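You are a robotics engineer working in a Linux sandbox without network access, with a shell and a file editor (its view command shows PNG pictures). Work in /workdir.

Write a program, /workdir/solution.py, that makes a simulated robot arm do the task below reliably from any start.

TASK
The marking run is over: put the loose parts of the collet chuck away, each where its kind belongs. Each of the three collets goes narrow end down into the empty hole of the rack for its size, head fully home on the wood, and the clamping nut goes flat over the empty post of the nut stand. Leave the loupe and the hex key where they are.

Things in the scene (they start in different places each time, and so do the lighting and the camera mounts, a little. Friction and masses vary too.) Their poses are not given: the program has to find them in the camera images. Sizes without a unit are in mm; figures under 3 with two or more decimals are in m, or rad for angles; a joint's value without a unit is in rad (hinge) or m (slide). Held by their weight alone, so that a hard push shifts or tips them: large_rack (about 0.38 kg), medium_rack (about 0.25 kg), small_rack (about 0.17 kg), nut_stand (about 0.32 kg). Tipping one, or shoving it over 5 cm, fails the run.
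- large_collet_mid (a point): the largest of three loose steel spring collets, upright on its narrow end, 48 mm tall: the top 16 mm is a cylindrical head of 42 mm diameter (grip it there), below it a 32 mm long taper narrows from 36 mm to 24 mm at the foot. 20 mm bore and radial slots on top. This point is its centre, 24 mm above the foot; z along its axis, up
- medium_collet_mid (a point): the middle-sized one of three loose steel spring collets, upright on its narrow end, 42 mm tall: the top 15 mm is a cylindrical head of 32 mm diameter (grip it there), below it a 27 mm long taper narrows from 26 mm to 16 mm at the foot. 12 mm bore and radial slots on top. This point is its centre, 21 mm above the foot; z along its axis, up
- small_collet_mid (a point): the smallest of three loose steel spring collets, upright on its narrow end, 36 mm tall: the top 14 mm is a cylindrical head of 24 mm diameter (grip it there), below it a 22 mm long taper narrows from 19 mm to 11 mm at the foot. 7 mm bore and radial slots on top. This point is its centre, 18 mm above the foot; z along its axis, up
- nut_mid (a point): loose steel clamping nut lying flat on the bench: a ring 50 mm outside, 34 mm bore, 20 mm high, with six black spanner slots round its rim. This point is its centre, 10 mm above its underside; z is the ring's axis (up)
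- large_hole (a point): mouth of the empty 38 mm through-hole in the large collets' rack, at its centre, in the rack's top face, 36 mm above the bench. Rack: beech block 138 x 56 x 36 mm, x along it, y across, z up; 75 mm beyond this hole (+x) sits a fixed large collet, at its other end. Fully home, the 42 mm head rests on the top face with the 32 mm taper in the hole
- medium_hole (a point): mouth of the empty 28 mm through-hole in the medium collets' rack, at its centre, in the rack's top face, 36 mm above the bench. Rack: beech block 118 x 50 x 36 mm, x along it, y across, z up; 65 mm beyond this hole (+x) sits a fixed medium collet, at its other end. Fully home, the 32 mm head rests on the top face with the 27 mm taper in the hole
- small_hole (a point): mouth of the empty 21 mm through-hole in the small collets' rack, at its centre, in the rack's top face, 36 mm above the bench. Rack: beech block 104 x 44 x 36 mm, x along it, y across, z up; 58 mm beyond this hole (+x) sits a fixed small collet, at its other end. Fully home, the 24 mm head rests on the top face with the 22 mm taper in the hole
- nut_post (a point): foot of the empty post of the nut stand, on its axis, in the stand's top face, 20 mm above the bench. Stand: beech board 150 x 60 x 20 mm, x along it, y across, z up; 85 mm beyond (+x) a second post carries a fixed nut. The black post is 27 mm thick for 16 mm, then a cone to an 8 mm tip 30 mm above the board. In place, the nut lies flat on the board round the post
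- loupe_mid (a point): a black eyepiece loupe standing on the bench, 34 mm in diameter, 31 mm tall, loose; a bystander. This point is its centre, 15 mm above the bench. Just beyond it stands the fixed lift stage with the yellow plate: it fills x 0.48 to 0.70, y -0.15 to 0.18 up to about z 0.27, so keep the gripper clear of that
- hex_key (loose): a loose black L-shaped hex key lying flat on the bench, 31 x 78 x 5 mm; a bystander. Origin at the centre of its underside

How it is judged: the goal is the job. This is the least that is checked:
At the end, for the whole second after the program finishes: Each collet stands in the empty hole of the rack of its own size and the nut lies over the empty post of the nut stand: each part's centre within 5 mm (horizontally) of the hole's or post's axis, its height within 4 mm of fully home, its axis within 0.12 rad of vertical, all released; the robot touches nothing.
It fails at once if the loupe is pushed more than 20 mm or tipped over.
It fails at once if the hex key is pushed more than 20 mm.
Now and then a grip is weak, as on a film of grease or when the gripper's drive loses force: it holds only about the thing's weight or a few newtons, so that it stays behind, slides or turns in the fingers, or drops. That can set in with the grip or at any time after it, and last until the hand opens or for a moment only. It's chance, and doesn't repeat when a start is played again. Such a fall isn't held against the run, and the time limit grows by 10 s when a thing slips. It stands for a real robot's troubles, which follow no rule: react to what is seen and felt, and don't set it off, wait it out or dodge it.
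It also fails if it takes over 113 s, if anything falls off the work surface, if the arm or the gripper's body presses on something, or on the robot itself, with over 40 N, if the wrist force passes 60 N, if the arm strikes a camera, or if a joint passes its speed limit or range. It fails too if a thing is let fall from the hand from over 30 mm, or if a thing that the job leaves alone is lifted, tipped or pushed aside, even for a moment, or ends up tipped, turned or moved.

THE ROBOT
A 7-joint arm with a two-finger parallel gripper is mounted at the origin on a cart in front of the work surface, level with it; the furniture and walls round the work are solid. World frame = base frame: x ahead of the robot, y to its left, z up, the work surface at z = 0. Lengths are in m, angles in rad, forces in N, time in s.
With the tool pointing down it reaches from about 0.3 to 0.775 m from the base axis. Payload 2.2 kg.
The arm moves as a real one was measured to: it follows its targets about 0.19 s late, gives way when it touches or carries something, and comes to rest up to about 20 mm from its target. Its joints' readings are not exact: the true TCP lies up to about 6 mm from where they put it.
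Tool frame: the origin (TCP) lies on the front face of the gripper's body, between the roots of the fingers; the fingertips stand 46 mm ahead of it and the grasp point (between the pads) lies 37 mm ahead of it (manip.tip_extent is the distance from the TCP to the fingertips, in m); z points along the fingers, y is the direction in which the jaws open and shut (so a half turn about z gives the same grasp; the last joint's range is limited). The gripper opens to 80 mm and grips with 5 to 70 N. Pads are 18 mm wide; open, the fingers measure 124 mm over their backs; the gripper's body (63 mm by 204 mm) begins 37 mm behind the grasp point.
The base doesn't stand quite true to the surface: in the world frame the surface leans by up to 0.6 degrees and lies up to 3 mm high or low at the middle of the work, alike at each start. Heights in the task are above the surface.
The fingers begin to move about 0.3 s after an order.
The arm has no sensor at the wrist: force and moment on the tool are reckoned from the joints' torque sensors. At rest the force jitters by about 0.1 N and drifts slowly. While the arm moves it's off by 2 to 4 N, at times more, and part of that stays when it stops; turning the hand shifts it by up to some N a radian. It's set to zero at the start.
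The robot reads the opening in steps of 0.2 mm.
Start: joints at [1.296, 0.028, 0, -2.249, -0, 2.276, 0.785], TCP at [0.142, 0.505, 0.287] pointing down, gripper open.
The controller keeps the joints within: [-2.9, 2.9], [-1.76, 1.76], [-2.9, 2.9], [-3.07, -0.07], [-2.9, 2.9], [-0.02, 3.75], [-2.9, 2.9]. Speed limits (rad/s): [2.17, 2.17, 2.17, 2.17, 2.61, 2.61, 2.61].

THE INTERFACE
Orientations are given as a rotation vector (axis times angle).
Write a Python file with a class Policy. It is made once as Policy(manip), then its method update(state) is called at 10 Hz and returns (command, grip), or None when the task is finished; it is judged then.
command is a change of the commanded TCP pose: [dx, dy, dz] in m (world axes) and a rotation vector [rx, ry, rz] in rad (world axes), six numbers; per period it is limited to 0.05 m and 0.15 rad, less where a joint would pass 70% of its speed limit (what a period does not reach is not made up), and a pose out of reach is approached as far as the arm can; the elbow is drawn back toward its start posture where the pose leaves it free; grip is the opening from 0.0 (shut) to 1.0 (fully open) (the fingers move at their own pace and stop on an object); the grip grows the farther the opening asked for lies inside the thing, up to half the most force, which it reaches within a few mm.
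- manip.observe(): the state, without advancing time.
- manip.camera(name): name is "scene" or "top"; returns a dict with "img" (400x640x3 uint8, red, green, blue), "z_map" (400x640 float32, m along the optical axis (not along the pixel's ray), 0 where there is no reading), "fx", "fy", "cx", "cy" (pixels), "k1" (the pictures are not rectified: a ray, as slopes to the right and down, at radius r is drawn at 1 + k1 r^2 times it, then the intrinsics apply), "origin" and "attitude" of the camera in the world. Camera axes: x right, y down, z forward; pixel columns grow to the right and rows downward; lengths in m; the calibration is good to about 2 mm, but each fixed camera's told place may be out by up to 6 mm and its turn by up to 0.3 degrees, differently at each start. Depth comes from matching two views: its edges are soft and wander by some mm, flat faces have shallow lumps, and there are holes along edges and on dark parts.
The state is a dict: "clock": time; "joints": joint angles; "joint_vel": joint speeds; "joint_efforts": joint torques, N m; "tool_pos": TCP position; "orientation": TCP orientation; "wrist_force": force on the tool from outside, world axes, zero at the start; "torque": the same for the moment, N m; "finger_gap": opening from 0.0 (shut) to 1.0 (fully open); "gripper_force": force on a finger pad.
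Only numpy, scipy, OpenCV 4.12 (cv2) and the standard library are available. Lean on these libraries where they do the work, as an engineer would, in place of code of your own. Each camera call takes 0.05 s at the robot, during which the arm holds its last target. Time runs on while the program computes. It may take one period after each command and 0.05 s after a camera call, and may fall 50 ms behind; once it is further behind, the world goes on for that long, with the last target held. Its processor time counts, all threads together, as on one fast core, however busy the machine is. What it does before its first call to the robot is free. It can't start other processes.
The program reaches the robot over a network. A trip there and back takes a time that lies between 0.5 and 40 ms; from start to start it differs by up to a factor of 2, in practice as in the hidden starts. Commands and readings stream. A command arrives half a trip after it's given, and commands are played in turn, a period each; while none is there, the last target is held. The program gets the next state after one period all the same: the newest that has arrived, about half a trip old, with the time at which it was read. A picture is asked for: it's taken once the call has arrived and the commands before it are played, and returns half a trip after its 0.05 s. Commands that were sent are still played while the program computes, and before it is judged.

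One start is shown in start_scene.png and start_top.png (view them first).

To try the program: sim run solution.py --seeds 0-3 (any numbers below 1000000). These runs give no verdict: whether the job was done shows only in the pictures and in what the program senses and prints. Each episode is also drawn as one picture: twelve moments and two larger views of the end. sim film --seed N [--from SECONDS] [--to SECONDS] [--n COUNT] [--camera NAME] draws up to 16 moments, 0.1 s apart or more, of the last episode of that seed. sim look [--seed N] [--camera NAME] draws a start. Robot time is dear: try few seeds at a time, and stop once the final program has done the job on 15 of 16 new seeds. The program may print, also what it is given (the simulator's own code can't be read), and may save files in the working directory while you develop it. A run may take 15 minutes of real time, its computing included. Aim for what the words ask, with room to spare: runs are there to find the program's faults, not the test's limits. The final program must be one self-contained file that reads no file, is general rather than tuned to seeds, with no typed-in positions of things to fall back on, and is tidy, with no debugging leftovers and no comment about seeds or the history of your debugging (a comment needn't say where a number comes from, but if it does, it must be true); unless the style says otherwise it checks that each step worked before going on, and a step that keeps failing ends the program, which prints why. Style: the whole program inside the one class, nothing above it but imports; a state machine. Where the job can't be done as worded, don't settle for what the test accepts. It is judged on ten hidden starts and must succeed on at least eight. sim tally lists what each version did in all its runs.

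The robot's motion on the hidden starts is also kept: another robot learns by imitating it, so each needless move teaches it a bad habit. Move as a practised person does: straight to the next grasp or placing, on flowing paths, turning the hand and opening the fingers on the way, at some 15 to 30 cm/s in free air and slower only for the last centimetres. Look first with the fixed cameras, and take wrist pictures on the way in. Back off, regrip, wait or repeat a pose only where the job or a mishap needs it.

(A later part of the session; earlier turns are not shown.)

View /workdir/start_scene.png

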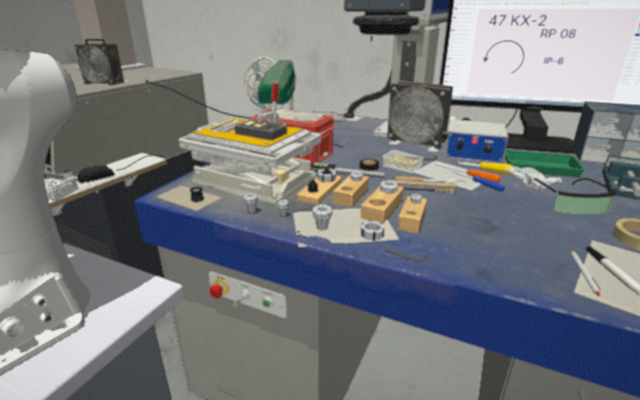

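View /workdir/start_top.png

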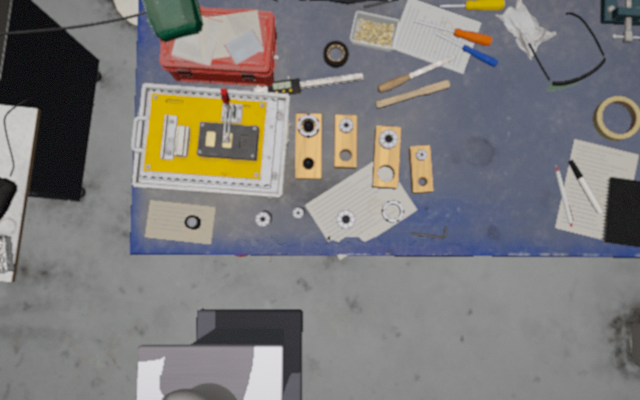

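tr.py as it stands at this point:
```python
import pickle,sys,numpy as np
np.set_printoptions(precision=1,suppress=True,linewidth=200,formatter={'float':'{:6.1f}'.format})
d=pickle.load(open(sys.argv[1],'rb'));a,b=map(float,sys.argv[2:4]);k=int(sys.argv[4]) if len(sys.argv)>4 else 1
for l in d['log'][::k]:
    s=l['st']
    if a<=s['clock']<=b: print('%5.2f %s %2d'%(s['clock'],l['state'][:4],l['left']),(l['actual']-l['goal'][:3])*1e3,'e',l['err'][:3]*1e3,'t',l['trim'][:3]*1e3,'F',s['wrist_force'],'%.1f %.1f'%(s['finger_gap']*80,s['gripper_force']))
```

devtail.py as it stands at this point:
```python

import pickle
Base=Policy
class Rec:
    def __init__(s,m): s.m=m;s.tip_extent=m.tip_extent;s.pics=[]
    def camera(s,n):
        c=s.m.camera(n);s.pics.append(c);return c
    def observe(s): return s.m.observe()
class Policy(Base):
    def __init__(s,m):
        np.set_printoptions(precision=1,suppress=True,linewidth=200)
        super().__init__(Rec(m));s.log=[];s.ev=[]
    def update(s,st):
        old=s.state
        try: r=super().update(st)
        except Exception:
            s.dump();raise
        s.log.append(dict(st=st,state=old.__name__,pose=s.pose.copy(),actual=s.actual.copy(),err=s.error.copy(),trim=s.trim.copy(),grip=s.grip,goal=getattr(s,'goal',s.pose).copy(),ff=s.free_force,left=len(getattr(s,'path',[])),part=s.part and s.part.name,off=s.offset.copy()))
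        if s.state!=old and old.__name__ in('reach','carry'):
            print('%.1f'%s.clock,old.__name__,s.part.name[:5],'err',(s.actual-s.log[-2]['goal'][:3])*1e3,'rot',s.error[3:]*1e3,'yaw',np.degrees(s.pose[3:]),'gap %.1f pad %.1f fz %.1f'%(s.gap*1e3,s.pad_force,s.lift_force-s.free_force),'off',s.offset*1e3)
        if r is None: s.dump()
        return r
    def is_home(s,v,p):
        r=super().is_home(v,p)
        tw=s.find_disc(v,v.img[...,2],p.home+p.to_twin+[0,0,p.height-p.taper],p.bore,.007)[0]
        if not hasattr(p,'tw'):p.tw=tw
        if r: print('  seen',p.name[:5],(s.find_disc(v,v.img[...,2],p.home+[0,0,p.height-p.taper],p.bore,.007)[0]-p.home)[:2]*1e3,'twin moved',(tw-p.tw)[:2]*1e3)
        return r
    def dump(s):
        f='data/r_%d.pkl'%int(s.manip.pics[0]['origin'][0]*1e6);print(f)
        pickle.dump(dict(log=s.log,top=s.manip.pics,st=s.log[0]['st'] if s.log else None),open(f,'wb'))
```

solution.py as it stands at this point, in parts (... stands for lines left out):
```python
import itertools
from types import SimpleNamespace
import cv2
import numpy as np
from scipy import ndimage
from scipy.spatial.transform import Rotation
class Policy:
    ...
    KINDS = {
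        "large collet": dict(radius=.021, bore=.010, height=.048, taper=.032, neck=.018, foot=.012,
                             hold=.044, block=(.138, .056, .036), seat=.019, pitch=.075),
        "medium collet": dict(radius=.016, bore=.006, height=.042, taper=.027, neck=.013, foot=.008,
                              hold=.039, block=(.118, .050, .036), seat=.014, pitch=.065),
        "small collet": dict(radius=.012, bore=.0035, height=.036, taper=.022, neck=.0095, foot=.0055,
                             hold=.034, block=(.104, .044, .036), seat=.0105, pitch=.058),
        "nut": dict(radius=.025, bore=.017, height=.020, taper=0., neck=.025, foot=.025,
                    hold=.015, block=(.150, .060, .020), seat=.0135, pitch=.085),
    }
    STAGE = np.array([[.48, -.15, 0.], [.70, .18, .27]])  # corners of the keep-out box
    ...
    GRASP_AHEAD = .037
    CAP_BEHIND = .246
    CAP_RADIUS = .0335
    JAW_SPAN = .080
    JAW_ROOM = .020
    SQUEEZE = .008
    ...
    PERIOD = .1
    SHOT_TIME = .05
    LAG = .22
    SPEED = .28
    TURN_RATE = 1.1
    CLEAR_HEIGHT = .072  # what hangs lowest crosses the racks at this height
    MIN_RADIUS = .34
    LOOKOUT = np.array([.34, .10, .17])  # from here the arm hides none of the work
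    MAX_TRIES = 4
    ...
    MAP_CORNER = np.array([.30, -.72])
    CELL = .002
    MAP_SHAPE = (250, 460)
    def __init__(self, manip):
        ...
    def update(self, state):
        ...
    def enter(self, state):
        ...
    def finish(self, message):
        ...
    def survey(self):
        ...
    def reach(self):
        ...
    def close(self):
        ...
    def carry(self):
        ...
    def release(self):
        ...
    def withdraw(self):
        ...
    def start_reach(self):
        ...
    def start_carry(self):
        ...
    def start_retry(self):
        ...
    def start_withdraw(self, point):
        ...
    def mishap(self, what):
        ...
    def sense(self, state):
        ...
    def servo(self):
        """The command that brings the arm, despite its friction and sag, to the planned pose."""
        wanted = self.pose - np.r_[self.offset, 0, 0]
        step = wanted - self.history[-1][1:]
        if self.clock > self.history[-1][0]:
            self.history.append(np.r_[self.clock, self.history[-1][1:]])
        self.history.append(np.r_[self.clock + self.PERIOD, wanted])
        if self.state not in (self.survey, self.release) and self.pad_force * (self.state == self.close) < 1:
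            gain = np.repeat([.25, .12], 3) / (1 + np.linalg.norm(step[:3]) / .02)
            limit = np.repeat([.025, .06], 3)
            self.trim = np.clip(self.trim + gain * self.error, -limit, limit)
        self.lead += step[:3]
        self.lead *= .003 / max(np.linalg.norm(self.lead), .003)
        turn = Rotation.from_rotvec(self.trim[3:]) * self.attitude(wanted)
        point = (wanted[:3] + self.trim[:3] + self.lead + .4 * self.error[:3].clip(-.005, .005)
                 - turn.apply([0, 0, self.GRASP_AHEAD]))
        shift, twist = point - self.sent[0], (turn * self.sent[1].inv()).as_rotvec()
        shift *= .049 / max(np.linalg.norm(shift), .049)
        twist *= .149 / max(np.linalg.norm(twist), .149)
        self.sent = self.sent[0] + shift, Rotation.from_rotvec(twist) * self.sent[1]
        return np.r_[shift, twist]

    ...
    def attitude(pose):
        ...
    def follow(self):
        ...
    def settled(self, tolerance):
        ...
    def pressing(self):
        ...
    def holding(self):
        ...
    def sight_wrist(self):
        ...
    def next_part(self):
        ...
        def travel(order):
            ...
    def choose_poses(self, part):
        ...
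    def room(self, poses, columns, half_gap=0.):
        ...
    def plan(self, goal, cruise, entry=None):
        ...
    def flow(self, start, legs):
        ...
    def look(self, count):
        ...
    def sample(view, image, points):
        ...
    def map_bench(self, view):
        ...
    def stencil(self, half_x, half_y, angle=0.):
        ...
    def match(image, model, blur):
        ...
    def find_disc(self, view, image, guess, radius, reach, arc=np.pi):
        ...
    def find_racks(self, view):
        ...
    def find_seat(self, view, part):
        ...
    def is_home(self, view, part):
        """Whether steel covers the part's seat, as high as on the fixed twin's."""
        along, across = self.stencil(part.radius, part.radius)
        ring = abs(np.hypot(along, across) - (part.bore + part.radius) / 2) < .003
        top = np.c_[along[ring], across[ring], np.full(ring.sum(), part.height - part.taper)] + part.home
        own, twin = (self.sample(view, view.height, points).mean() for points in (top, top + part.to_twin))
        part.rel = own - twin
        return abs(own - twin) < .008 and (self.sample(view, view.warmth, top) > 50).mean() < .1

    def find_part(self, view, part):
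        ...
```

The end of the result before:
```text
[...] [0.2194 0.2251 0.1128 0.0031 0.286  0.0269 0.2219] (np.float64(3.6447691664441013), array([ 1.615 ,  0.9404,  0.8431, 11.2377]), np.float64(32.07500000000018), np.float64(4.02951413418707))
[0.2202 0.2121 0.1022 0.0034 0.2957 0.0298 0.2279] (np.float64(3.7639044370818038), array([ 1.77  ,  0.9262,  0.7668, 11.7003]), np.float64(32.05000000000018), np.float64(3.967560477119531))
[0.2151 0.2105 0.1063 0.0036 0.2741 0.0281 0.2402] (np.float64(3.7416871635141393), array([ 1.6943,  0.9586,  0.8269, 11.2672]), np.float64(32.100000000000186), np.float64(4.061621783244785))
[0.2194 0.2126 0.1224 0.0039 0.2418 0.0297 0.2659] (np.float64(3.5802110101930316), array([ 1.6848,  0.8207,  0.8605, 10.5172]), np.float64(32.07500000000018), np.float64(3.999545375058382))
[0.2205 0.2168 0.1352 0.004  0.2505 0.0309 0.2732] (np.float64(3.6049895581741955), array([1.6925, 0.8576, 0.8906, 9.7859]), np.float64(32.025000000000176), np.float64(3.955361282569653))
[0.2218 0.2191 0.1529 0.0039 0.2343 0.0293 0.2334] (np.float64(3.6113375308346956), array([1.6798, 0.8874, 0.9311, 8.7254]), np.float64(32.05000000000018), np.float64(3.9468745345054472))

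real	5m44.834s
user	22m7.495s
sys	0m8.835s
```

```bash
cd /workdir; sed -i 's/\[.25, .12\], 3) \/ (1 + np.linalg.norm(step\[:3\]) \/ .02)/[.22, .15], 3) \/ (1 + np.linalg.norm(step[:3]) \/ .03)/; s/.003 \/ max(np.linalg.norm(self.lead), .003)/.004 \/ max(np.linalg.norm(self.lead), .004)/; s/+ .4 \* self.error/+ .25 * self.error/' solution.py
python3 - <<'E'
s=open('devtail.py').read()
s=s.replace("        if r is None: s.dump()","""        if STILL and s.state in(s.close,s.release) and .15<s.clock-s.since<.25:
            o=s.offset;s.sight_wrist();print('      still-moving',(s.offset-o)[:2]*1e3);s.offset=o
        if r is None: s.dump()""").replace("Base=Policy","Base=Policy\nSTILL=1")
open('devtail.py','w').write(s)
E
cat solution.py devtail.py > dev.py; sim run dev.py --seeds 0-3
```

```text
seed 0: ran (34.44 s, 0.61 s of it while the program computed)
  peaks (forces smoothed over 0.04 s; joint_speed as a share of its limit): {'wrist_N': 5.01, 'joint_speed': 0.5}
  printed:
    5.0 reach mediu err [-0.  -1.   0.6] rot [ 5.9 -5.1  2.9] yaw [0. 0.] gap 51.9 pad 0.0 fz 0.0 off [ 2.7 -1.3  0. ]
          still-moving [-0.5  0.8]
    9.4 carry mediu err [-0.7 -0.3  0.4] rot [ -2.8 -10.4  -6.5] yaw [82.5  0. ] gap 31.4 pad 14.4 fz 0.2 off [ 3.2 -1.3  0. ]
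          still-moving [-0.3  0.1]
    12.8 reach large err [-0.6  0.4 -0.3] rot [-0.4 -4.7 -1.9] yaw [82.5  0. ] gap 61.9 pad 0.0 fz 1.0 off [ 1.5 -1.   0. ]
          still-moving [0.1 0.6]
    16.5 carry large err [-0.5 -0.6 -0.4] rot [-5.4 -4.7  0.3] yaw [82.5  0. ] gap 41.0 pad 35.0 fz -0.5 off [ 2.9 -1.2  0. ]
          still-moving [-0.3 -0.4]
    20.0 reach nut err [-0.4  0.5  0.1] rot [ 0.9 -3.7 11.1] yaw [60.  0.] gap 70.1 pad 0.0 fz 0.8 off [ 1.8 -0.1  0. ]
          still-moving [ 0.2 -0.2]
    23.8 carry nut err [0.3 0.6 1. ] rot [-5.9 -8.9  0.6] yaw [60.  0.] gap 48.6 pad 35.4 fz 0.4 off [ 1.9 -1.8  0. ]
          still-moving [-0.1  0.4]
    27.3 reach small err [-0.7  0.8  0.8] rot [-1.5 -2.8 -5.2] yaw [60.  0.] gap 44.0 pad 0.0 fz -1.3 off [ 1.4 -1.6  0. ]
          still-moving [-0.4  0.9]
    30.9 carry small err [-1.1  0.1  0.5] rot [-9.6 -9.5 -7.9] yaw [60.  0.] gap 22.9 pad 35.0 fz 1.7 off [ 2.2 -1.8  0. ]
          still-moving [-0.3  0. ]
      seen large [-0.9  1. ] twin moved [-0.  -0.1]
      seen mediu [-1.   0.7] twin moved [0. 0.]
      seen small [0.  0.3] twin moved [-0.3 -0. ]
      seen nut [1.9 2.3] twin moved [-0.4  0.1]
    Done: all four parts are seen in their places.
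    data/r_359761.pkl
seed 1: ran (38.22 s, 0.66 s of it while the program computed)
  peaks (forces smoothed over 0.04 s; joint_speed as a share of its limit): {'wrist_N': 5.94, 'joint_speed': 0.46}
  printed:
    5.0 reach mediu err [ 0.1 -0.7  0.2] rot [ 5.4 -4.9  3.1] yaw [0. 0.] gap 51.9 pad 0.0 fz 1.5 off [-5.3  4.   0. ]
          still-moving [-0.5  0.8]
    9.4 carry mediu err [0.9 0.2 0.2] rot [-16.2  -2.4   2.6] yaw [0. 0.] gap 31.1 pad 35.0 fz 0.3 off [-5.3  4.7  0. ]
          still-moving [-0.4  0.3]
    12.8 reach small err [ 0.2  1.3 -0.4] rot [ 2.1 -5.5 -1.5] yaw [0. 0.] gap 44.0 pad 0.0 fz 1.3 off [-6.2  5.6  0. ]
          still-moving [ 0.4 -0.3]
    16.3 carry small err [-0.2 -0.4  0.7] rot [-5.9 -6.5  0.7] yaw [0. 0.] gap 23.1 pad 35.0 fz 2.4 off [-5.   4.7  0. ]
          still-moving [-0.4 -0.1]
    20.2 reach nut err [-0.8 -0.1  0.1] rot [ 3.2 -4.6 -8. ] yaw [52.5  0. ] gap 70.1 pad 0.0 fz -0.3 off [-5.2  5.3  0. ]
          still-moving [-0.1  0. ]
    24.2 carry nut err [-0.5  1.   0.8] rot [ -5.7 -15.4  -1.3] yaw [52.5  0. ] gap 48.8 pad 35.0 fz 2.9 off [-5.6  5.   0. ]
          still-moving [0.1 0.5]
    27.8 reach large err [-0.7 -0.2 -0.7] rot [-5.7  1.4 -5.5] yaw [67.5  0. ] gap 61.9 pad 0.0 fz 1.8 off [-5.9  5.4  0. ]
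          still-moving [0.1 0.1]
    32.4 carry large err [ 0.6 -0.7  1.3] rot [ 6.  -3.9 -4.2] yaw [82.5  0. ] gap 41.0 pad 35.0 fz 0.7 off [-4.6  4.8  0. ]
          still-moving [-0.4 -0.2]
      seen large [-1.7 -0.2] twin moved [0.1 0.1]
      seen mediu [ 1.5 -1.2] twin moved [-0.2 -0. ]
      seen small [-0.6 -0.2] twin moved [-0. -0.]
      seen large [-1.7 -0.2] twin moved [0.1 0.1]
      seen mediu [ 1.5 -1.2] twin moved [-0.2 -0. ]
      seen small [-0.7 -0.3] twin moved [-0. -0.]
    Stopped: not found in a pose that can be picked: ['nut']; failed 4 times: [].
    data/r_359508.pkl
seed 2: ran (35.77 s, 0.52 s of it while the program computed)
  peaks (forces smoothed over 0.04 s; joint_speed as a share of its limit): {'wrist_N': 4.16, 'joint_speed': 0.51}
  printed:
    5.1 reach nut err [ 0.  -1.   0.4] rot [ 3.1 -3.5  7.1] yaw [0. 0.] gap 70.1 pad 0.0 fz -0.2 off [ 2.4 -0.1  0. ]
          still-moving [0.2 0.7]
    9.4 carry nut err [-0.8 -0.5  0.3] rot [ -2.9 -11.8 -12. ] yaw [82.5  0. ] gap 48.2 pad 35.0 fz 0.5 off [3.3 0.  0. ]
          still-moving [0.2 0. ]
    13.0 reach small err [-0.1  1.2 -0.9] rot [ 1.6 -3.7  1.3] yaw [60.  0.] gap 44.0 pad 0.0 fz 0.6 off [2.7 0.  0. ]
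          still-moving [0.4 0.6]
    17.8 carry small err [-1.   1.3 -0.2] rot [-8.3 -2.1  2.1] yaw [60.  0.] gap 22.9 pad 35.0 fz -0.8 off [ 2.8 -1.   0. ]
          still-moving [0.2 0.2]
    21.2 reach mediu err [-0.8 -0.  -0.5] rot [-3.4 -3.3 -9.1] yaw [60.  0.] gap 51.9 pad 0.0 fz 0.4 off [ 2.1 -0.3  0. ]
          still-moving [0.4 0. ]
    25.0 carry mediu err [-0.3 -0.3 -1.1] rot [-3.5 -4.   0.7] yaw [60.  0.] gap 31.1 pad 35.0 fz 0.1 off [ 3.2 -0.7  0. ]
          still-moving [-0.2  0.1]
    28.5 reach large err [-1.5 -1.1 -0.7] rot [-1.8 -3.6 -3.7] yaw [90.  0.] gap 61.9 pad 0.0 fz 0.4 off [ 3.2 -0.6  0. ]
          still-moving [-0.5  0.5]
    32.2 carry large err [-0.1  0.2 -0.3] rot [-5.  -5.4 -1.2] yaw [90.  0.] gap 41.0 pad 35.0 fz -0.5 off [ 3.4 -0.4  0. ]
          still-moving [ 0.2 -0.3]
      seen large [-0.1  1.5] twin moved [ 0.3 -0.1]
      seen mediu [0.5 0.2] twin moved [-0.4  0.1]
      seen small [-1.1  2. ] twin moved [0.  0.1]
      seen nut [1.8 3.1] twin moved [ 0.2 -0. ]
    Done: all four parts are seen in their places.
    data/r_345963.pkl
seed 3: ran (36.63 s, 0.57 s of it while the program computed)
  peaks (forces smoothed over 0.04 s; joint_speed as a share of its limit): {'wrist_N': 8.13, 'joint_speed': 0.45}
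  printed:
    5.0 reach large err [-0.  -1.2  0.5] rot [ 6.9 -5.8  3.2] yaw [0. 0.] gap 61.9 pad 0.0 fz -0.6 off [-1.3 -5.4  0. ]
          still-moving [-0.3  0.6]
    9.2 carry large err [ 2.  -0.3 -1.1] rot [-12.1  -1.6   5.4] yaw [0. 0.] gap 41.0 pad 35.0 fz 0.1 off [-0.9 -4.3  0. ]
          still-moving [ 0.2 -0.8]
    14.0 reach nut err [ 1.8 -0.5  2.1] rot [ 3.6  2.9 -0.7] yaw [82.5  0. ] gap 70.1 pad 0.0 fz 3.4 off [-1.  -4.6  0. ]
          still-moving [-0.3 -0.3]
    17.8 carry nut err [-0.6 -0.2  4. ] rot [-2.4 -2.2  0.2] yaw [82.5  0. ] gap 49.5 pad 35.0 fz 21.9 off [-0.8 -4.3  0. ]
          still-moving [ 0.1 -0.6]
    21.5 reach mediu err [-0.2  1.1 -0.2] rot [ 2.3 -4.7  4.1] yaw [52.5  0. ] gap 51.9 pad 0.0 fz -0.0 off [-1.8 -4.5  0. ]
          still-moving [ 0.3 -0.2]
    26.2 carry mediu err [-3.   2.3  0. ] rot [-1.7 -4.9 -0.8] yaw [52.5  0. ] gap 31.1 pad 35.0 fz 3.5 off [-0.2 -5.3  0. ]
          still-moving [-0.4  0.2]
    29.6 reach small err [-0.2  0.8 -0.6] rot [-2.5 -2.7 -5.7] yaw [52.5  0. ] gap 44.0 pad 0.0 fz 0.7 off [-1.1 -5.8  0. ]
          still-moving [-0.3  0.7]
    33.1 carry small err [-1.5  0.   1.8] rot [-10.5  -9.8  -0.4] yaw [52.5  0. ] gap 22.9 pad 35.0 fz 1.3 off [ 0.1 -5.6  0. ]
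          still-moving [-0.4  0.2]
      seen large [1.8 1.5] twin moved [0.4 0.1]
      seen mediu [ 1.4 -1.9] twin moved [-0.3  0.1]
      seen small [-0.3  0.5] twin moved [-0.  -0.1]
      seen nut [0.1 0. ] twin moved [-0.1  0. ]
    Done: all four parts are seen in their places.
    data/r_361181.pkl
seed 0 drawn, picture: /workdir/pics/film_15_0.png
seed 1 drawn, picture: /workdir/pics/film_15_1.png
seed 2 drawn, picture: /workdir/pics/film_15_2.png
seed 3 drawn, picture: /workdir/pics/film_15_3.png
4 run
```

View /workdir/pics/film_15_1.png

```bash
cd /workdir; cat > end.py <<'E'
import pickle,sys,cv2,numpy as np
from solution import Policy
class M:
    tip_extent=.0462
    def __init__(s,l): s.l=list(l)
    def camera(s,n): return s.l.pop(0)
T=[]
for f in sys.argv[1:]:
    d=pickle.load(open(f'data/r_{f}.pkl','rb'));p=Policy(M(d['top'][:3]+d['top'][-3:]));p.update(d['st']);v=p.look(3);p.map_bench(v)
    print(f,[(bool(p.is_home(v,a)),round(a.rel*1e3)) for a in p.parts])
    T.append(cv2.resize(v.img[100:260,240:460,::-1].astype('uint8'),None,fx=4,fy=4,interpolation=cv2.INTER_CUBIC))
T+=[T[0]*0]*(len(T)%2)
cv2.imwrite('a.png',np.vstack([np.hstack(T[i:i+2]) for i in range(0,len(T),2)]))
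E
python3 end.py 359761 359508 345963 361181; python3 tr.py data/r_361181.pkl 13 18.6;python3 tr.py data/r_359761.pkl 5 10 2 | cut -c1-12,88-
```

View /workdir/a.png

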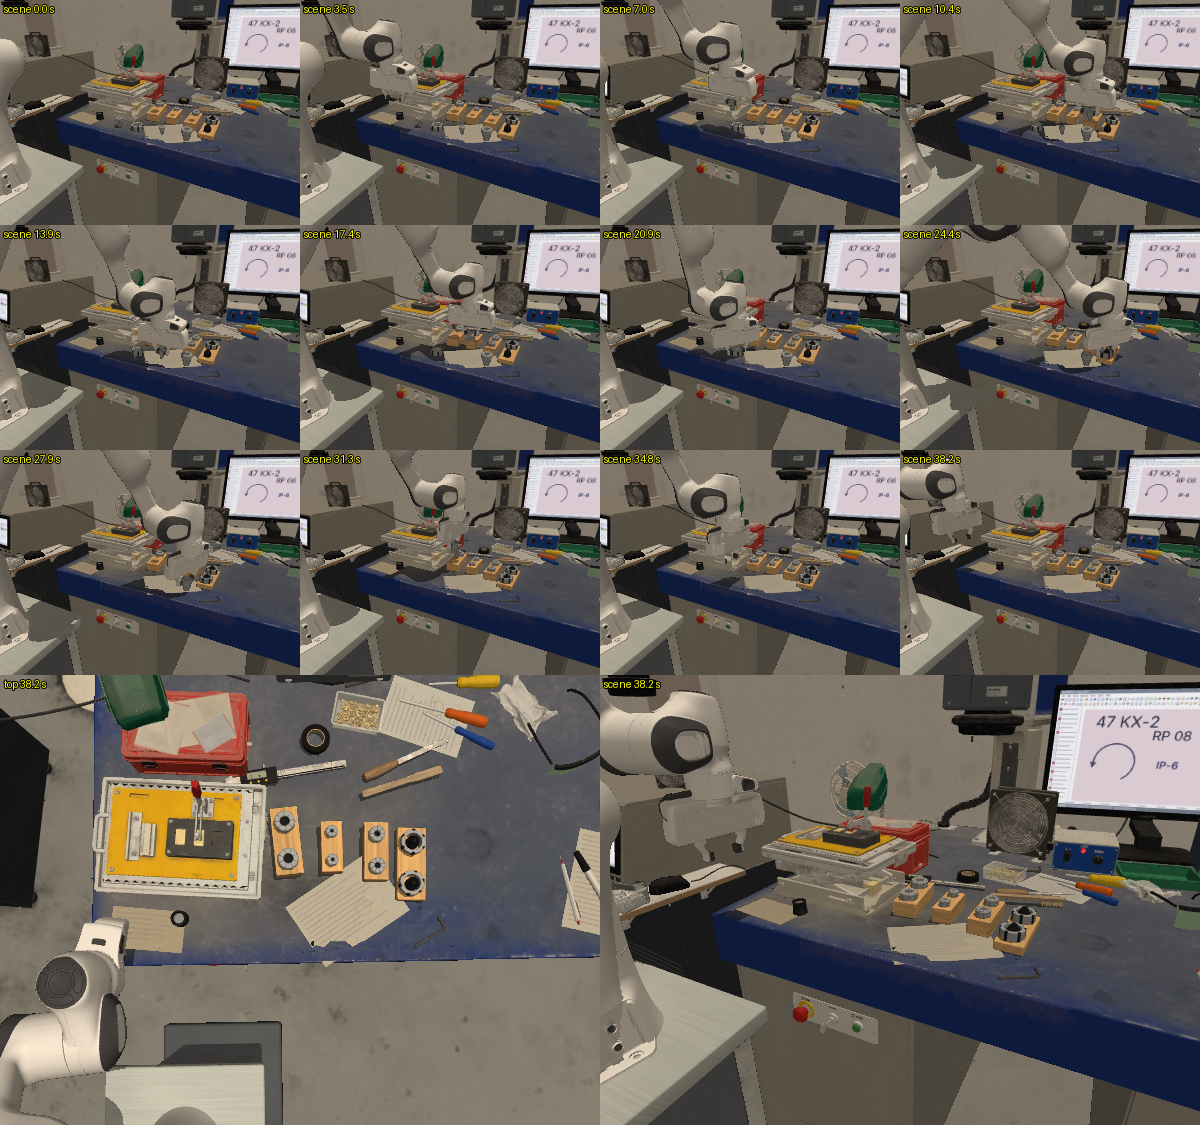

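```text
359761 [(True, -1), (True, 2), (True, -1), (True, 3)]
359508 [(True, -2), (True, 1), (True, -1), (False, -1)]
345963 [(True, 2), (True, 3), (True, 1), (True, -2)]
361181 [(True, 2), (True, 2), (True, -4), (True, 2)]
13.02 reac  2 [  -0.1   -0.8   14.4] e [   0.1    0.8   -3.1] t [   4.7   -4.3    2.4] F [  -0.4   -0.2   -1.1] 70.1 0.0
13.12 reac  1 [  -1.1   -0.4   10.1] e [   1.1    0.4   -3.0] t [   5.0   -4.2    1.7] F [  -0.7   -0.6   -0.5] 70.1 0.0
13.22 reac  0 [  -1.7   -0.2    5.7] e [   1.7    0.2   -1.7] t [   5.3   -4.2    1.3] F [   0.0   -0.7   -0.5] 70.1 0.0
13.32 reac  0 [  -1.2   -0.5    2.5] e [   1.2    0.5   -0.6] t [   5.6   -4.1    1.2] F [  -1.1   -0.1    2.9] 70.1 0.0
13.42 reac  0 [   0.1   -1.1    2.3] e [  -0.1    1.1   -1.6] t [   5.6   -3.8    0.9] F [  -1.1    0.1    0.3] 70.1 0.0
13.52 reac  0 [   0.9   -1.2    2.3] e [  -0.9    1.2   -2.1] t [   5.4   -3.6    0.4] F [  -1.2    0.4    1.0] 70.1 0.0
13.62 reac  0 [   1.3   -1.1    2.2] e [  -1.3    1.1   -2.1] t [   5.1   -3.3   -0.1] F [  -1.0    0.5    0.9] 70.1 0.0
13.72 reac  0 [   1.4   -0.9    2.2] e [  -1.4    0.9   -2.1] t [   4.8   -3.1   -0.5] F [  -1.1    0.6    1.2] 70.1 0.0
13.82 reac  0 [   1.5   -0.7    2.1] e [  -1.5    0.7   -2.1] t [   4.4   -3.0   -1.0] F [  -1.3    0.5    2.1] 70.1 0.0
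13.92 reac  0 [   1.7   -0.6    2.1] e [  -1.7    0.6   -2.0] t [   4.1   -2.8   -1.4] F [  -1.4    0.8    2.2] 70.1 0.0
14.02 reac  0 [   1.8   -0.5    2.1] e [  -1.8    0.5   -2.0] t [   3.7   -2.7   -1.9] F [  -1.2    0.9    2.6] 70.1 0.0
14.12 clos  0 [   1.9   -0.4    2.0] e [  -1.9    0.4   -1.9] t [   3.3   -2.6   -2.3] F [  -1.5    1.3    2.7] 70.1 0.0
14.22 clos  0 [   1.9   -0.3    2.0] e [  -1.9    0.3   -1.9] t [   2.9   -2.5   -2.7] F [  -1.6    1.4    3.2] 70.1 0.0
14.41 clos  0 [   2.1   -0.3    1.9] e [  -2.1    0.3   -1.9] t [   2.4   -2.5   -3.1] F [  -1.5    1.1    3.2] 67.8 0.0
14.51 clos  0 [   2.1   -0.2    1.9] e [  -2.1    0.2   -1.8] t [   2.0   -2.4   -3.5] F [  -1.6    1.4    3.3] 59.2 0.0
14.61 clos  0 [   2.1   -0.2    1.9] e [  -2.1    0.2   -1.8] t [   2.0   -2.4   -3.5] F [  -1.6    1.3    3.5] 49.7 35.0
14.71 clos 26 [-100.3  -68.7  -16.1] e [  -2.1    0.2   -1.8] t [   1.5   -2.4   -3.9] F [  -2.0    1.5    4.0] 49.5 35.0
14.81 carr 25 [-100.3  -68.7  -16.1] e [  -2.1    0.2   -1.8] t [   1.1   -2.3   -4.2] F [  -2.1    1.3    4.5] 49.5 35.0
14.91 carr 24 [-100.3  -68.7  -16.1] e [  -2.1    0.2   -1.8] t [   0.7   -2.3   -4.6] F [  -2.3    1.6    5.1] 49.5 35.0
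15.01 carr 23 [-100.3  -68.7  -16.1] e [  -2.1    0.2   -0.4] t [   0.4   -2.3   -4.6] F [  -1.8    1.0    3.6] 49.5 35.0
15.11 carr 22 [-100.2  -68.8  -16.0] e [  -2.2    0.3    2.6] t [   0.0   -2.2   -4.2] F [  -1.0    0.5   -0.9] 49.5 35.0
15.21 carr 21 [-100.3  -69.4  -15.4] e [  -2.1    1.0    7.9] t [  -0.3   -2.1   -3.1] F [  -1.5    0.2   -2.8] 49.5 35.0
15.31 carr 20 [ -99.8  -70.6  -12.1] e [  -2.5    2.3   13.4] t [  -0.7   -1.7   -1.1] F [  -1.5    0.5   -4.0] 49.5 35.0
15.41 carr 19 [ -98.2  -71.5   -3.6] e [  -3.1    3.8   16.4] t [  -1.1   -1.2    1.2] F [  -0.5   -1.3   -4.5] 49.5 35.0
15.51 carr 18 [ -94.6  -70.9    9.8] e [  -3.6    5.3   15.8] t [  -1.6   -0.5    3.3] F [  -0.1   -0.8   -4.4] 49.5 35.0
15.61 carr 17 [ -88.8  -67.0   25.6] e [  -3.0    5.6   12.6] t [  -2.0    0.2    4.9] F [  -1.4   -0.5   -1.9] 49.5 35.0
15.71 carr 16 [ -80.4  -59.0   40.7] e [  -0.9    4.7    8.3] t [  -2.1    0.8    6.0] F [  -0.1   -1.5   -3.1] 49.5 35.0
15.81 carr 15 [ -68.2  -47.6   53.0] e [   1.5    2.9    4.0] t [  -1.9    1.3    6.6] F [  -1.2   -2.1   -0.8] 49.5 35.0
15.91 carr 14 [ -52.9  -33.8   61.4] e [   3.1    0.4    0.6] t [  -1.4    1.3    6.7] F [  -0.3   -1.4   -2.3] 49.5 35.0
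16.01 carr 13 [ -37.8  -19.4   67.1] e [   4.6   -2.8   -3.4] t [  -0.6    0.9    6.1] F [  -0.5   -0.9   -3.3] 49.5 35.0
16.11 carr 12 [ -24.4   -7.4   69.9] e [   5.3   -5.4   -7.3] t [   0.3   -0.1    4.8] F [  -1.0   -0.5   -1.5] 49.5 35.0
16.21 carr 11 [ -14.0    0.4   67.7] e [   4.8   -6.6   -8.5] t [   1.2   -1.3    3.3] F [  -0.6   -0.4   -0.8] 49.5 35.0
16.41 carr 10 [  -5.2    4.6   51.3] e [   4.6   -4.8   -3.4] t [   2.1   -2.2    2.7] F [  -1.0   -1.0   -1.6] 49.5 35.0
16.51 carr 10 [  -4.5    3.6   43.9] e [   4.4   -3.6   -2.6] t [   3.0   -2.9    2.1] F [  -0.7   -0.3   -1.4] 49.5 35.0
16.61 carr 10 [  -4.6    2.1   37.8] e [   4.6   -2.1    2.2] t [   4.0   -3.4    2.6] F [  -0.6    0.5   -2.3] 49.5 35.0
16.71 carr 10 [  -4.8    0.6   32.5] e [   4.8   -0.6    2.4] t [   5.1   -3.5    3.1] F [  -0.7   -0.7   -2.3] 49.5 35.0
16.81 carr 10 [  -4.3   -0.6   29.3] e [   4.3    0.6    4.3] t [   6.0   -3.4    4.0] F [  -1.7   -0.9   -2.9] 49.5 35.0
16.91 carr 10 [  -3.0   -1.5   29.0] e [   3.0    1.5    4.6] t [   6.7   -3.1    5.1] F [  -1.7    0.1   -2.2] 49.5 35.0
17.01 carr  9 [  -1.4   -1.9   30.1] e [   1.4    1.9    3.5] t [   7.0   -2.7    5.7] F [  -1.5    0.3   -2.2] 49.5 35.0
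17.11 carr  8 [   0.1   -2.0   31.0] e [  -0.1    2.0    2.6] t [   6.9   -2.4    6.2] F [  -0.6   -0.1   -2.0] 49.5 35.0
17.21 carr  7 [   1.2   -1.6   31.4] e [  -1.2    1.6    2.2] t [   6.7   -2.1    6.6] F [  -0.4    0.3   -2.0] 49.5 35.0
17.31 carr  6 [   1.9   -1.3   30.3] e [  -1.9    1.3   -1.5] t [   6.3   -1.8    6.3] F [  -0.3    0.6   -1.1] 49.5 35.0
17.41 carr  5 [   2.1   -1.0   26.7] e [  -2.1    1.0   -3.7] t [   5.9   -1.6    5.6] F [  -1.3    0.7   -0.7] 49.5 35.0
17.51 carr  4 [   1.7   -0.8   21.3] e [  -1.7    0.8   -3.7] t [   5.6   -1.5    4.8] F [   0.2   -0.6   -1.9] 49.5 35.0
17.61 carr  3 [   1.0   -0.6   15.1] e [  -1.0    0.6   -2.3] t [   5.4   -1.3    4.4] F [   0.3   -0.6   -1.5] 49.5 35.0
17.71 carr  2 [   0.1   -0.4    8.9] e [  -0.1    0.4   -0.4] t [   5.4   -1.2    4.3] F [  -0.1    0.1   -1.2] 49.5 35.0
17.81 carr  2 [  -0.6   -0.2    4.0] e [   0.6    0.2    1.1] t [   5.4   -1.2    4.3] F [  -7.9    2.7   20.2] 49.5 35.0
17.91 rele  2 [   0.2   -0.4    4.1] e [  -0.2    0.4   -1.5] t [   5.4   -1.2    4.3] F [  -0.2    0.3    0.2] 49.5 35.0
18.01 rele  2 [   0.3   -0.5    4.1] e [  -0.3    0.5   -3.0] t [   5.4   -1.2    4.3] F [  -0.4    0.5    0.8] 49.5 35.0
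18.21 rele  2 [   0.4   -0.4    4.0] e [  -0.4    0.4   -3.2] t [   5.4   -1.2    4.3] F [   0.5   -0.1   -0.0] 52.3 0.0
18.31 rele 23 [ 107.3  -16.1   -3.0] e [  -0.2    0.2   -2.2] t [   5.3   -1.2    3.8] F [   0.9   -0.4   -0.2] 60.1 0.0
18.41 reac 22 [ 107.1  -16.0   -4.1] e [   0.1    0.1   -1.0] t [   5.3   -1.2    3.6] F [   1.1   -1.2   -0.3] 61.7 0.0
18.51 reac 21 [ 106.9  -15.9   -4.7] e [   0.2    0.0   -0.5] t [   5.4   -1.2    3.5] F [   1.0   -1.3   -0.7] 61.9 0.0
 5.09 clos  F [   3.1   -4.4   -0.0] 51.9 0.0
 5.38 clos  F [   2.9   -4.6    0.4] 49.2 0.0
 5.58 clos  F [   2.7   -4.4    1.0] 31.1 35.2
 5.78 carr 3F [   2.6   -3.9    2.6] 31.1 35.0
 5.98 carr 3F [   3.1   -4.0   -1.6] 31.1 35.0
 6.18 carr 3F [   3.6   -3.7   -3.1] 31.1 35.0
 6.38 carr 2F [   4.0   -3.9   -2.3] 31.1 35.0
 6.58 carr 2F [   3.5   -2.6   -2.2] 31.1 35.0
 6.78 carr 2F [   2.7   -2.6   -1.4] 31.1 35.0
 6.98 carr 2F [   2.1   -1.3   -2.2] 31.1 35.0
 7.18 carr 2F [   2.0   -0.7   -2.3] 31.2 19.6
 7.38 carr 1F [   1.1   -1.2   -1.4] 31.4 14.4
 7.58 carr 1F [   0.5    0.1   -1.9] 31.4 14.4
 7.78 carr 1F [  -0.4    1.5   -1.7] 31.4 14.4
 7.98 carr 1F [  -1.0    0.3   -0.3] 31.4 14.4
 8.27 carr 1F [  -1.9    0.3   -0.8] 31.4 14.4
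 8.47 carr  F [  -1.0   -0.0   -0.2] 31.4 14.4
 8.67 carr  F [  -1.7    0.2   -0.5] 31.4 14.4
 8.87 carr  F [  -1.3    0.8   -0.4] 31.4 14.4
 9.07 carr  F [  -2.3   -0.8   -0.6] 31.4 14.4
 9.27 carr  F [  -1.6    0.5    0.5] 31.4 14.4
 9.47 rele  F [  -1.2    0.2   -0.8] 31.4 14.4
 9.75 rele  F [  -1.7   -0.3    0.3] 33.6 0.0
 9.95 reac 2F [  -1.5   -0.3    0.9] 43.6 0.0
```

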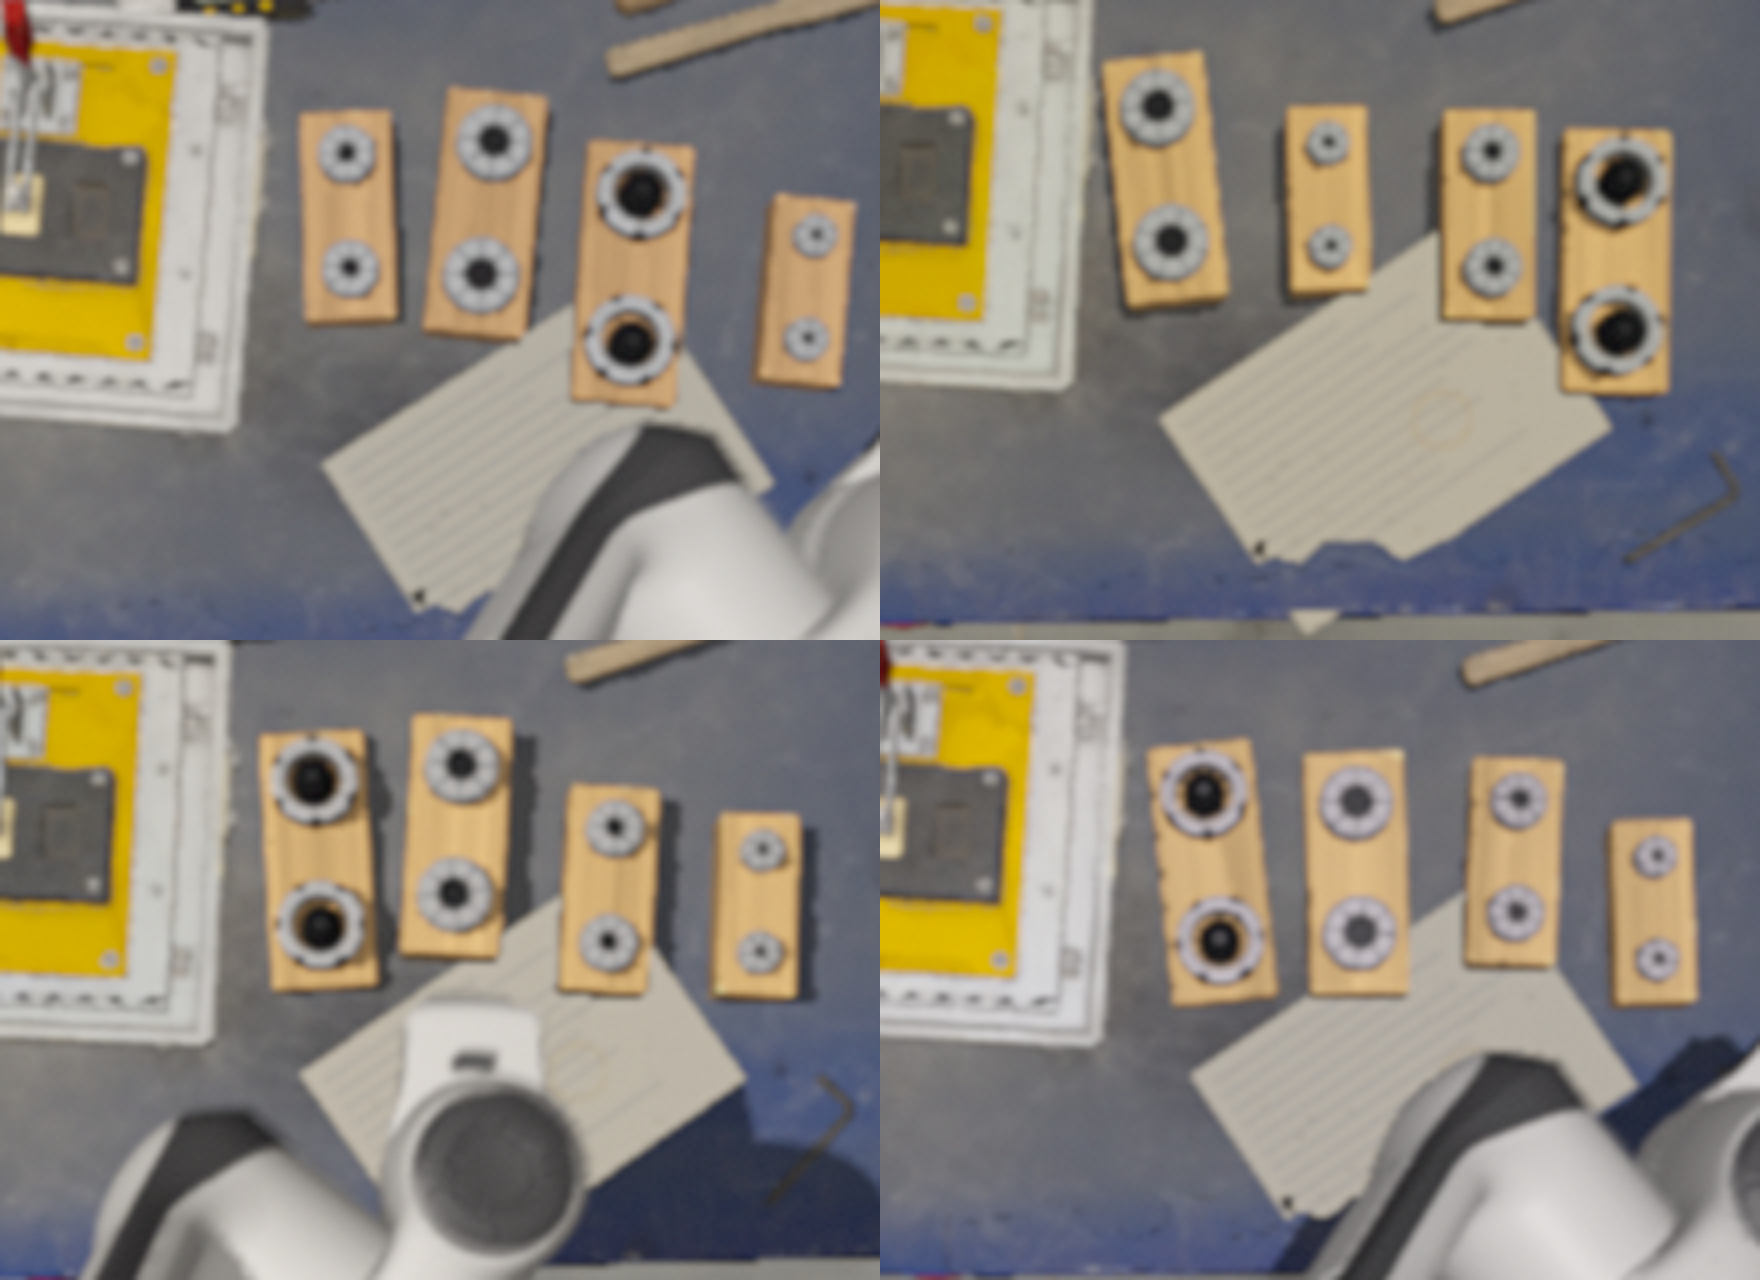

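```bash
cd /workdir; sed -i 's/> 50).mean() < .1/> 50).mean() < .4/' solution.py; sed -i 's/^STILL=1/STILL=0/' devtail.py
cat > droptail.py <<'E'

Dev=Policy
class Policy(Dev):
    """test harness: opens the fingers once per part early in the carry"""
    WHEN={'l':.55,'m':.7,'s':.6,'n':.8}
    def update(s,st):
        r=super().update(st)
        if r and s.state==s.carry and s.part.tries==1 and s.clock-s.since>s.WHEN[s.part.name[0]]: return r[0],r[1]+.25
        return r
    def map_bench(s,v):
        super().map_bench(v);s.sv=getattr(s,'sv',[])+[len(s.manip.pics)];print('%.1f survey at pic'%s.clock,s.sv[-1])
        pickle.dump([s.manip.pics[i-3:i] for i in s.sv],open('data/sv_%d.pkl'%int(s.manip.pics[0]['origin'][0]*1e6),'wb'))
E
cat solution.py devtail.py droptail.py > drop.py; sim run drop.py --seeds 4-6 | grep -v ' err '
```

```text
seed 4: stopped at 74.17 s: the program stopped with an error, or used up its computing time (74.17 s, 1.54 s of it while the program computed)
  peaks (forces smoothed over 0.04 s; joint_speed as a share of its limit): {'wrist_N': 9.99, 'joint_speed': 0.55}
  printed:
    Traceback (most recent call last):
      File "/workdir/drop.py", line 549, in update
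        r=super().update(st)
      File "/workdir/drop.py", line 532, in update
        if r is None: s.dump()
                      ~~~~~~^^
      File "/workdir/drop.py", line 542, in dump
        pickle.dump(dict(log=s.log,top=s.manip.pics,st=s.log[0]['st'] if s.log else None),open(f,'wb'))
        ~~~~~~~~~~~^^^^^^^^^^^^^^^^^^^^^^^^^^^^^^^^^^^^^^^^^^^^^^^^^^^^^^^^^^^^^^^^^^^^^^^^^^^^^^^^^^^^
    OSError: [Errno 27] File too large
    0.0 survey at pic 3
    nut: it slipped from the fingers
    9.3 survey at pic 8
    large collet: it slipped from the fingers
    16.4 survey at pic 12
    small collet: it slipped from the fingers
    32.4 survey at pic 18
      seen large [-1.4  1.6] twin moved [-0.1  0.1]
    small collet: the fingers met something on the way down
    37.4 survey at pic 22
      seen large [-1.3  1.5] twin moved [-0.1  0.1]
    small collet: the fingers met something on the way down
    41.2 survey at pic 26
      seen large [-1.4  1.6] twin moved [-0.1  0.1]
    small collet: the fingers met something on the way down
    45.2 survey at pic 30
      seen large [-1.4  1.6] twin moved [-0.1  0.1]
    medium collet: it slipped from the fingers
    53.5 survey at pic 34
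      seen large [-1.3  1.6] twin moved [-0.1  0.1]
    medium collet: the fingers met something on the way down
    58.6 survey at pic 38
      seen large [-1.3  1.5] twin moved [-0.1  0.1]
    medium collet: the fingers met something on the way down
    65.7 survey at pic 42
      seen large [-1.3  1.6] twin moved [-0.1  0.1]
    medium collet: the fingers met something on the way down
    73.9 survey at pic 46
      seen large [-1.4  1.6] twin moved [-0.1  0.1]
    Stopped: not found in a pose that can be picked: ['nut']; failed 4 times: ['medium collet', 'small collet'].
    data/r_361677.pkl
seed 5: stopped at 70.22 s: the program stopped with an error, or used up its computing time (70.22 s, 1.23 s of it while the program computed)
  peaks (forces smoothed over 0.04 s; joint_speed as a share of its limit): {'wrist_N': 11.13, 'joint_speed': 0.44}
  printed:
    Traceback (most recent call last):
      File "/workdir/drop.py", line 549, in update
        r=super().update(st)
      File "/workdir/drop.py", line 532, in update
        if r is None: s.dump()
                      ~~~~~~^^
      File "/workdir/drop.py", line 542, in dump
        pickle.dump(dict(log=s.log,top=s.manip.pics,st=s.log[0]['st'] if s.log else None),open(f,'wb'))
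        ~~~~~~~~~~~^^^^^^^^^^^^^^^^^^^^^^^^^^^^^^^^^^^^^^^^^^^^^^^^^^^^^^^^^^^^^^^^^^^^^^^^^^^^^^^^^^^^
    OSError: [Errno 27] File too large
    0.0 survey at pic 3
    small collet: it slipped from the fingers
    8.7 survey at pic 8
    nut: it slipped from the fingers
    16.4 survey at pic 12
    large collet: it slipped from the fingers
    24.1 survey at pic 16
    medium collet: it slipped from the fingers
    33.3 survey at pic 20
    51.7 survey at pic 27
      seen nut [-3.4 -3.5] twin moved [-8.3  7.9]
    54.0 survey at pic 30
      seen mediu [ 3.5 -4.7] twin moved [ 8.8 -0.2]
      seen nut [-5.4 -2.4] twin moved [-8.3  7.9]
    small collet: the fingers did not get hold of it
    62.0 survey at pic 34
      seen mediu [ 3.5 -4.5] twin moved [ 8.8 -0.2]
      seen nut [-6.1 -2.6] twin moved [-8.3  5.5]
    small collet: the fingers did not get hold of it
    69.9 survey at pic 38
      seen mediu [ 4.2 -6.1] twin moved [ 8.8 -0.2]
      seen nut [-5.  -2.8] twin moved [-8.3  3.6]
    Stopped: not found in a pose that can be picked: ['large collet']; failed 4 times: ['small collet'].
    data/r_336286.pkl
seed 6: stopped at 66.69 s: the program stopped with an error, or used up its computing time (66.69 s, 1.17 s of it while the program computed)
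  peaks (forces smoothed over 0.04 s; joint_speed as a share of its limit): {'wrist_N': 28.57, 'joint_speed': 0.49}
  printed:
    Traceback (most recent call last):
      File "/workdir/drop.py", line 549, in update
        r=super().update(st)
      File "/workdir/drop.py", line 532, in update
        if r is None: s.dump()
                      ~~~~~~^^
      File "/workdir/drop.py", line 542, in dump
        pickle.dump(dict(log=s.log,top=s.manip.pics,st=s.log[0]['st'] if s.log else None),open(f,'wb'))
        ~~~~~~~~~~~^^^^^^^^^^^^^^^^^^^^^^^^^^^^^^^^^^^^^^^^^^^^^^^^^^^^^^^^^^^^^^^^^^^^^^^^^^^^^^^^^^^^
    OSError: [Errno 27] File too large
    0.0 survey at pic 3
    nut: it slipped from the fingers
    9.0 survey at pic 8
    large collet: it slipped from the fingers
    23.5 survey at pic 14
      seen nut [2.3 0.2] twin moved [-0.  0.]
    small collet: it slipped from the fingers
    31.3 survey at pic 18
      seen nut [2.3 0.1] twin moved [-0.  0.]
    small collet: the fingers met something on the way down
    36.4 survey at pic 22
      seen nut [2.3 0.2] twin moved [-0.  0.]
    small collet: the fingers met something on the way down
    40.2 survey at pic 26
      seen nut [2.3 0.2] twin moved [-0.  0.]
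    small collet: the fingers met something on the way down
    43.9 survey at pic 30
      seen nut [2.3 0.2] twin moved [-0.  0.]
    medium collet: it slipped from the fingers
    52.2 survey at pic 34
      seen nut [2.3 0.2] twin moved [-0.  0.]
    large collet: the fingers met something on the way down
    66.5 survey at pic 40
      seen mediu [ 2.7 -6.6] twin moved [0.7 0.1]
      seen nut [ 4.7 -0.4] twin moved [ 0.7 -0.1]
    Stopped: not found in a pose that can be picked: ['large collet']; failed 4 times: ['small collet'].
    data/r_344071.pkl
seed 4 drawn, picture: /workdir/pics/film_18_4.png
seed 5 drawn, picture: /workdir/pics/film_18_5.png
seed 6 drawn, picture: /workdir/pics/film_18_6.png
3 run
```

```bash
cd /workdir; ls -la data/sv*; cat > sv.py <<'E'
import pickle,sys,cv2,numpy as np
T=[]
for f in sys.argv[1:]:
    d=pickle.load(open(f'data/sv_{f}.pkl','rb'))
    T.append(np.hstack([cv2.resize(np.mean([c['img'] for c in d[min(i,len(d)-1)]],0)[100:270,240:450,::-1].astype('uint8'),None,fx=2.3,fy=2.3,interpolation=cv2.INTER_CUBIC) for i in(2,3,4,7)]))
cv2.imwrite('a.png',np.vstack(T))
E
python3 sv.py 361677 336286 344071
```

View /workdir/a.png

```text
-rw-r--r-- 1 agent agent 48391532 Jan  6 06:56 data/sv_336286.pkl
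-rw-r--r-- 1 agent agent 48391532 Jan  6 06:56 data/sv_344071.pkl
-rw-r--r-- 1 agent agent 59145154 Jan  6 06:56 data/sv_361677.pkl
```

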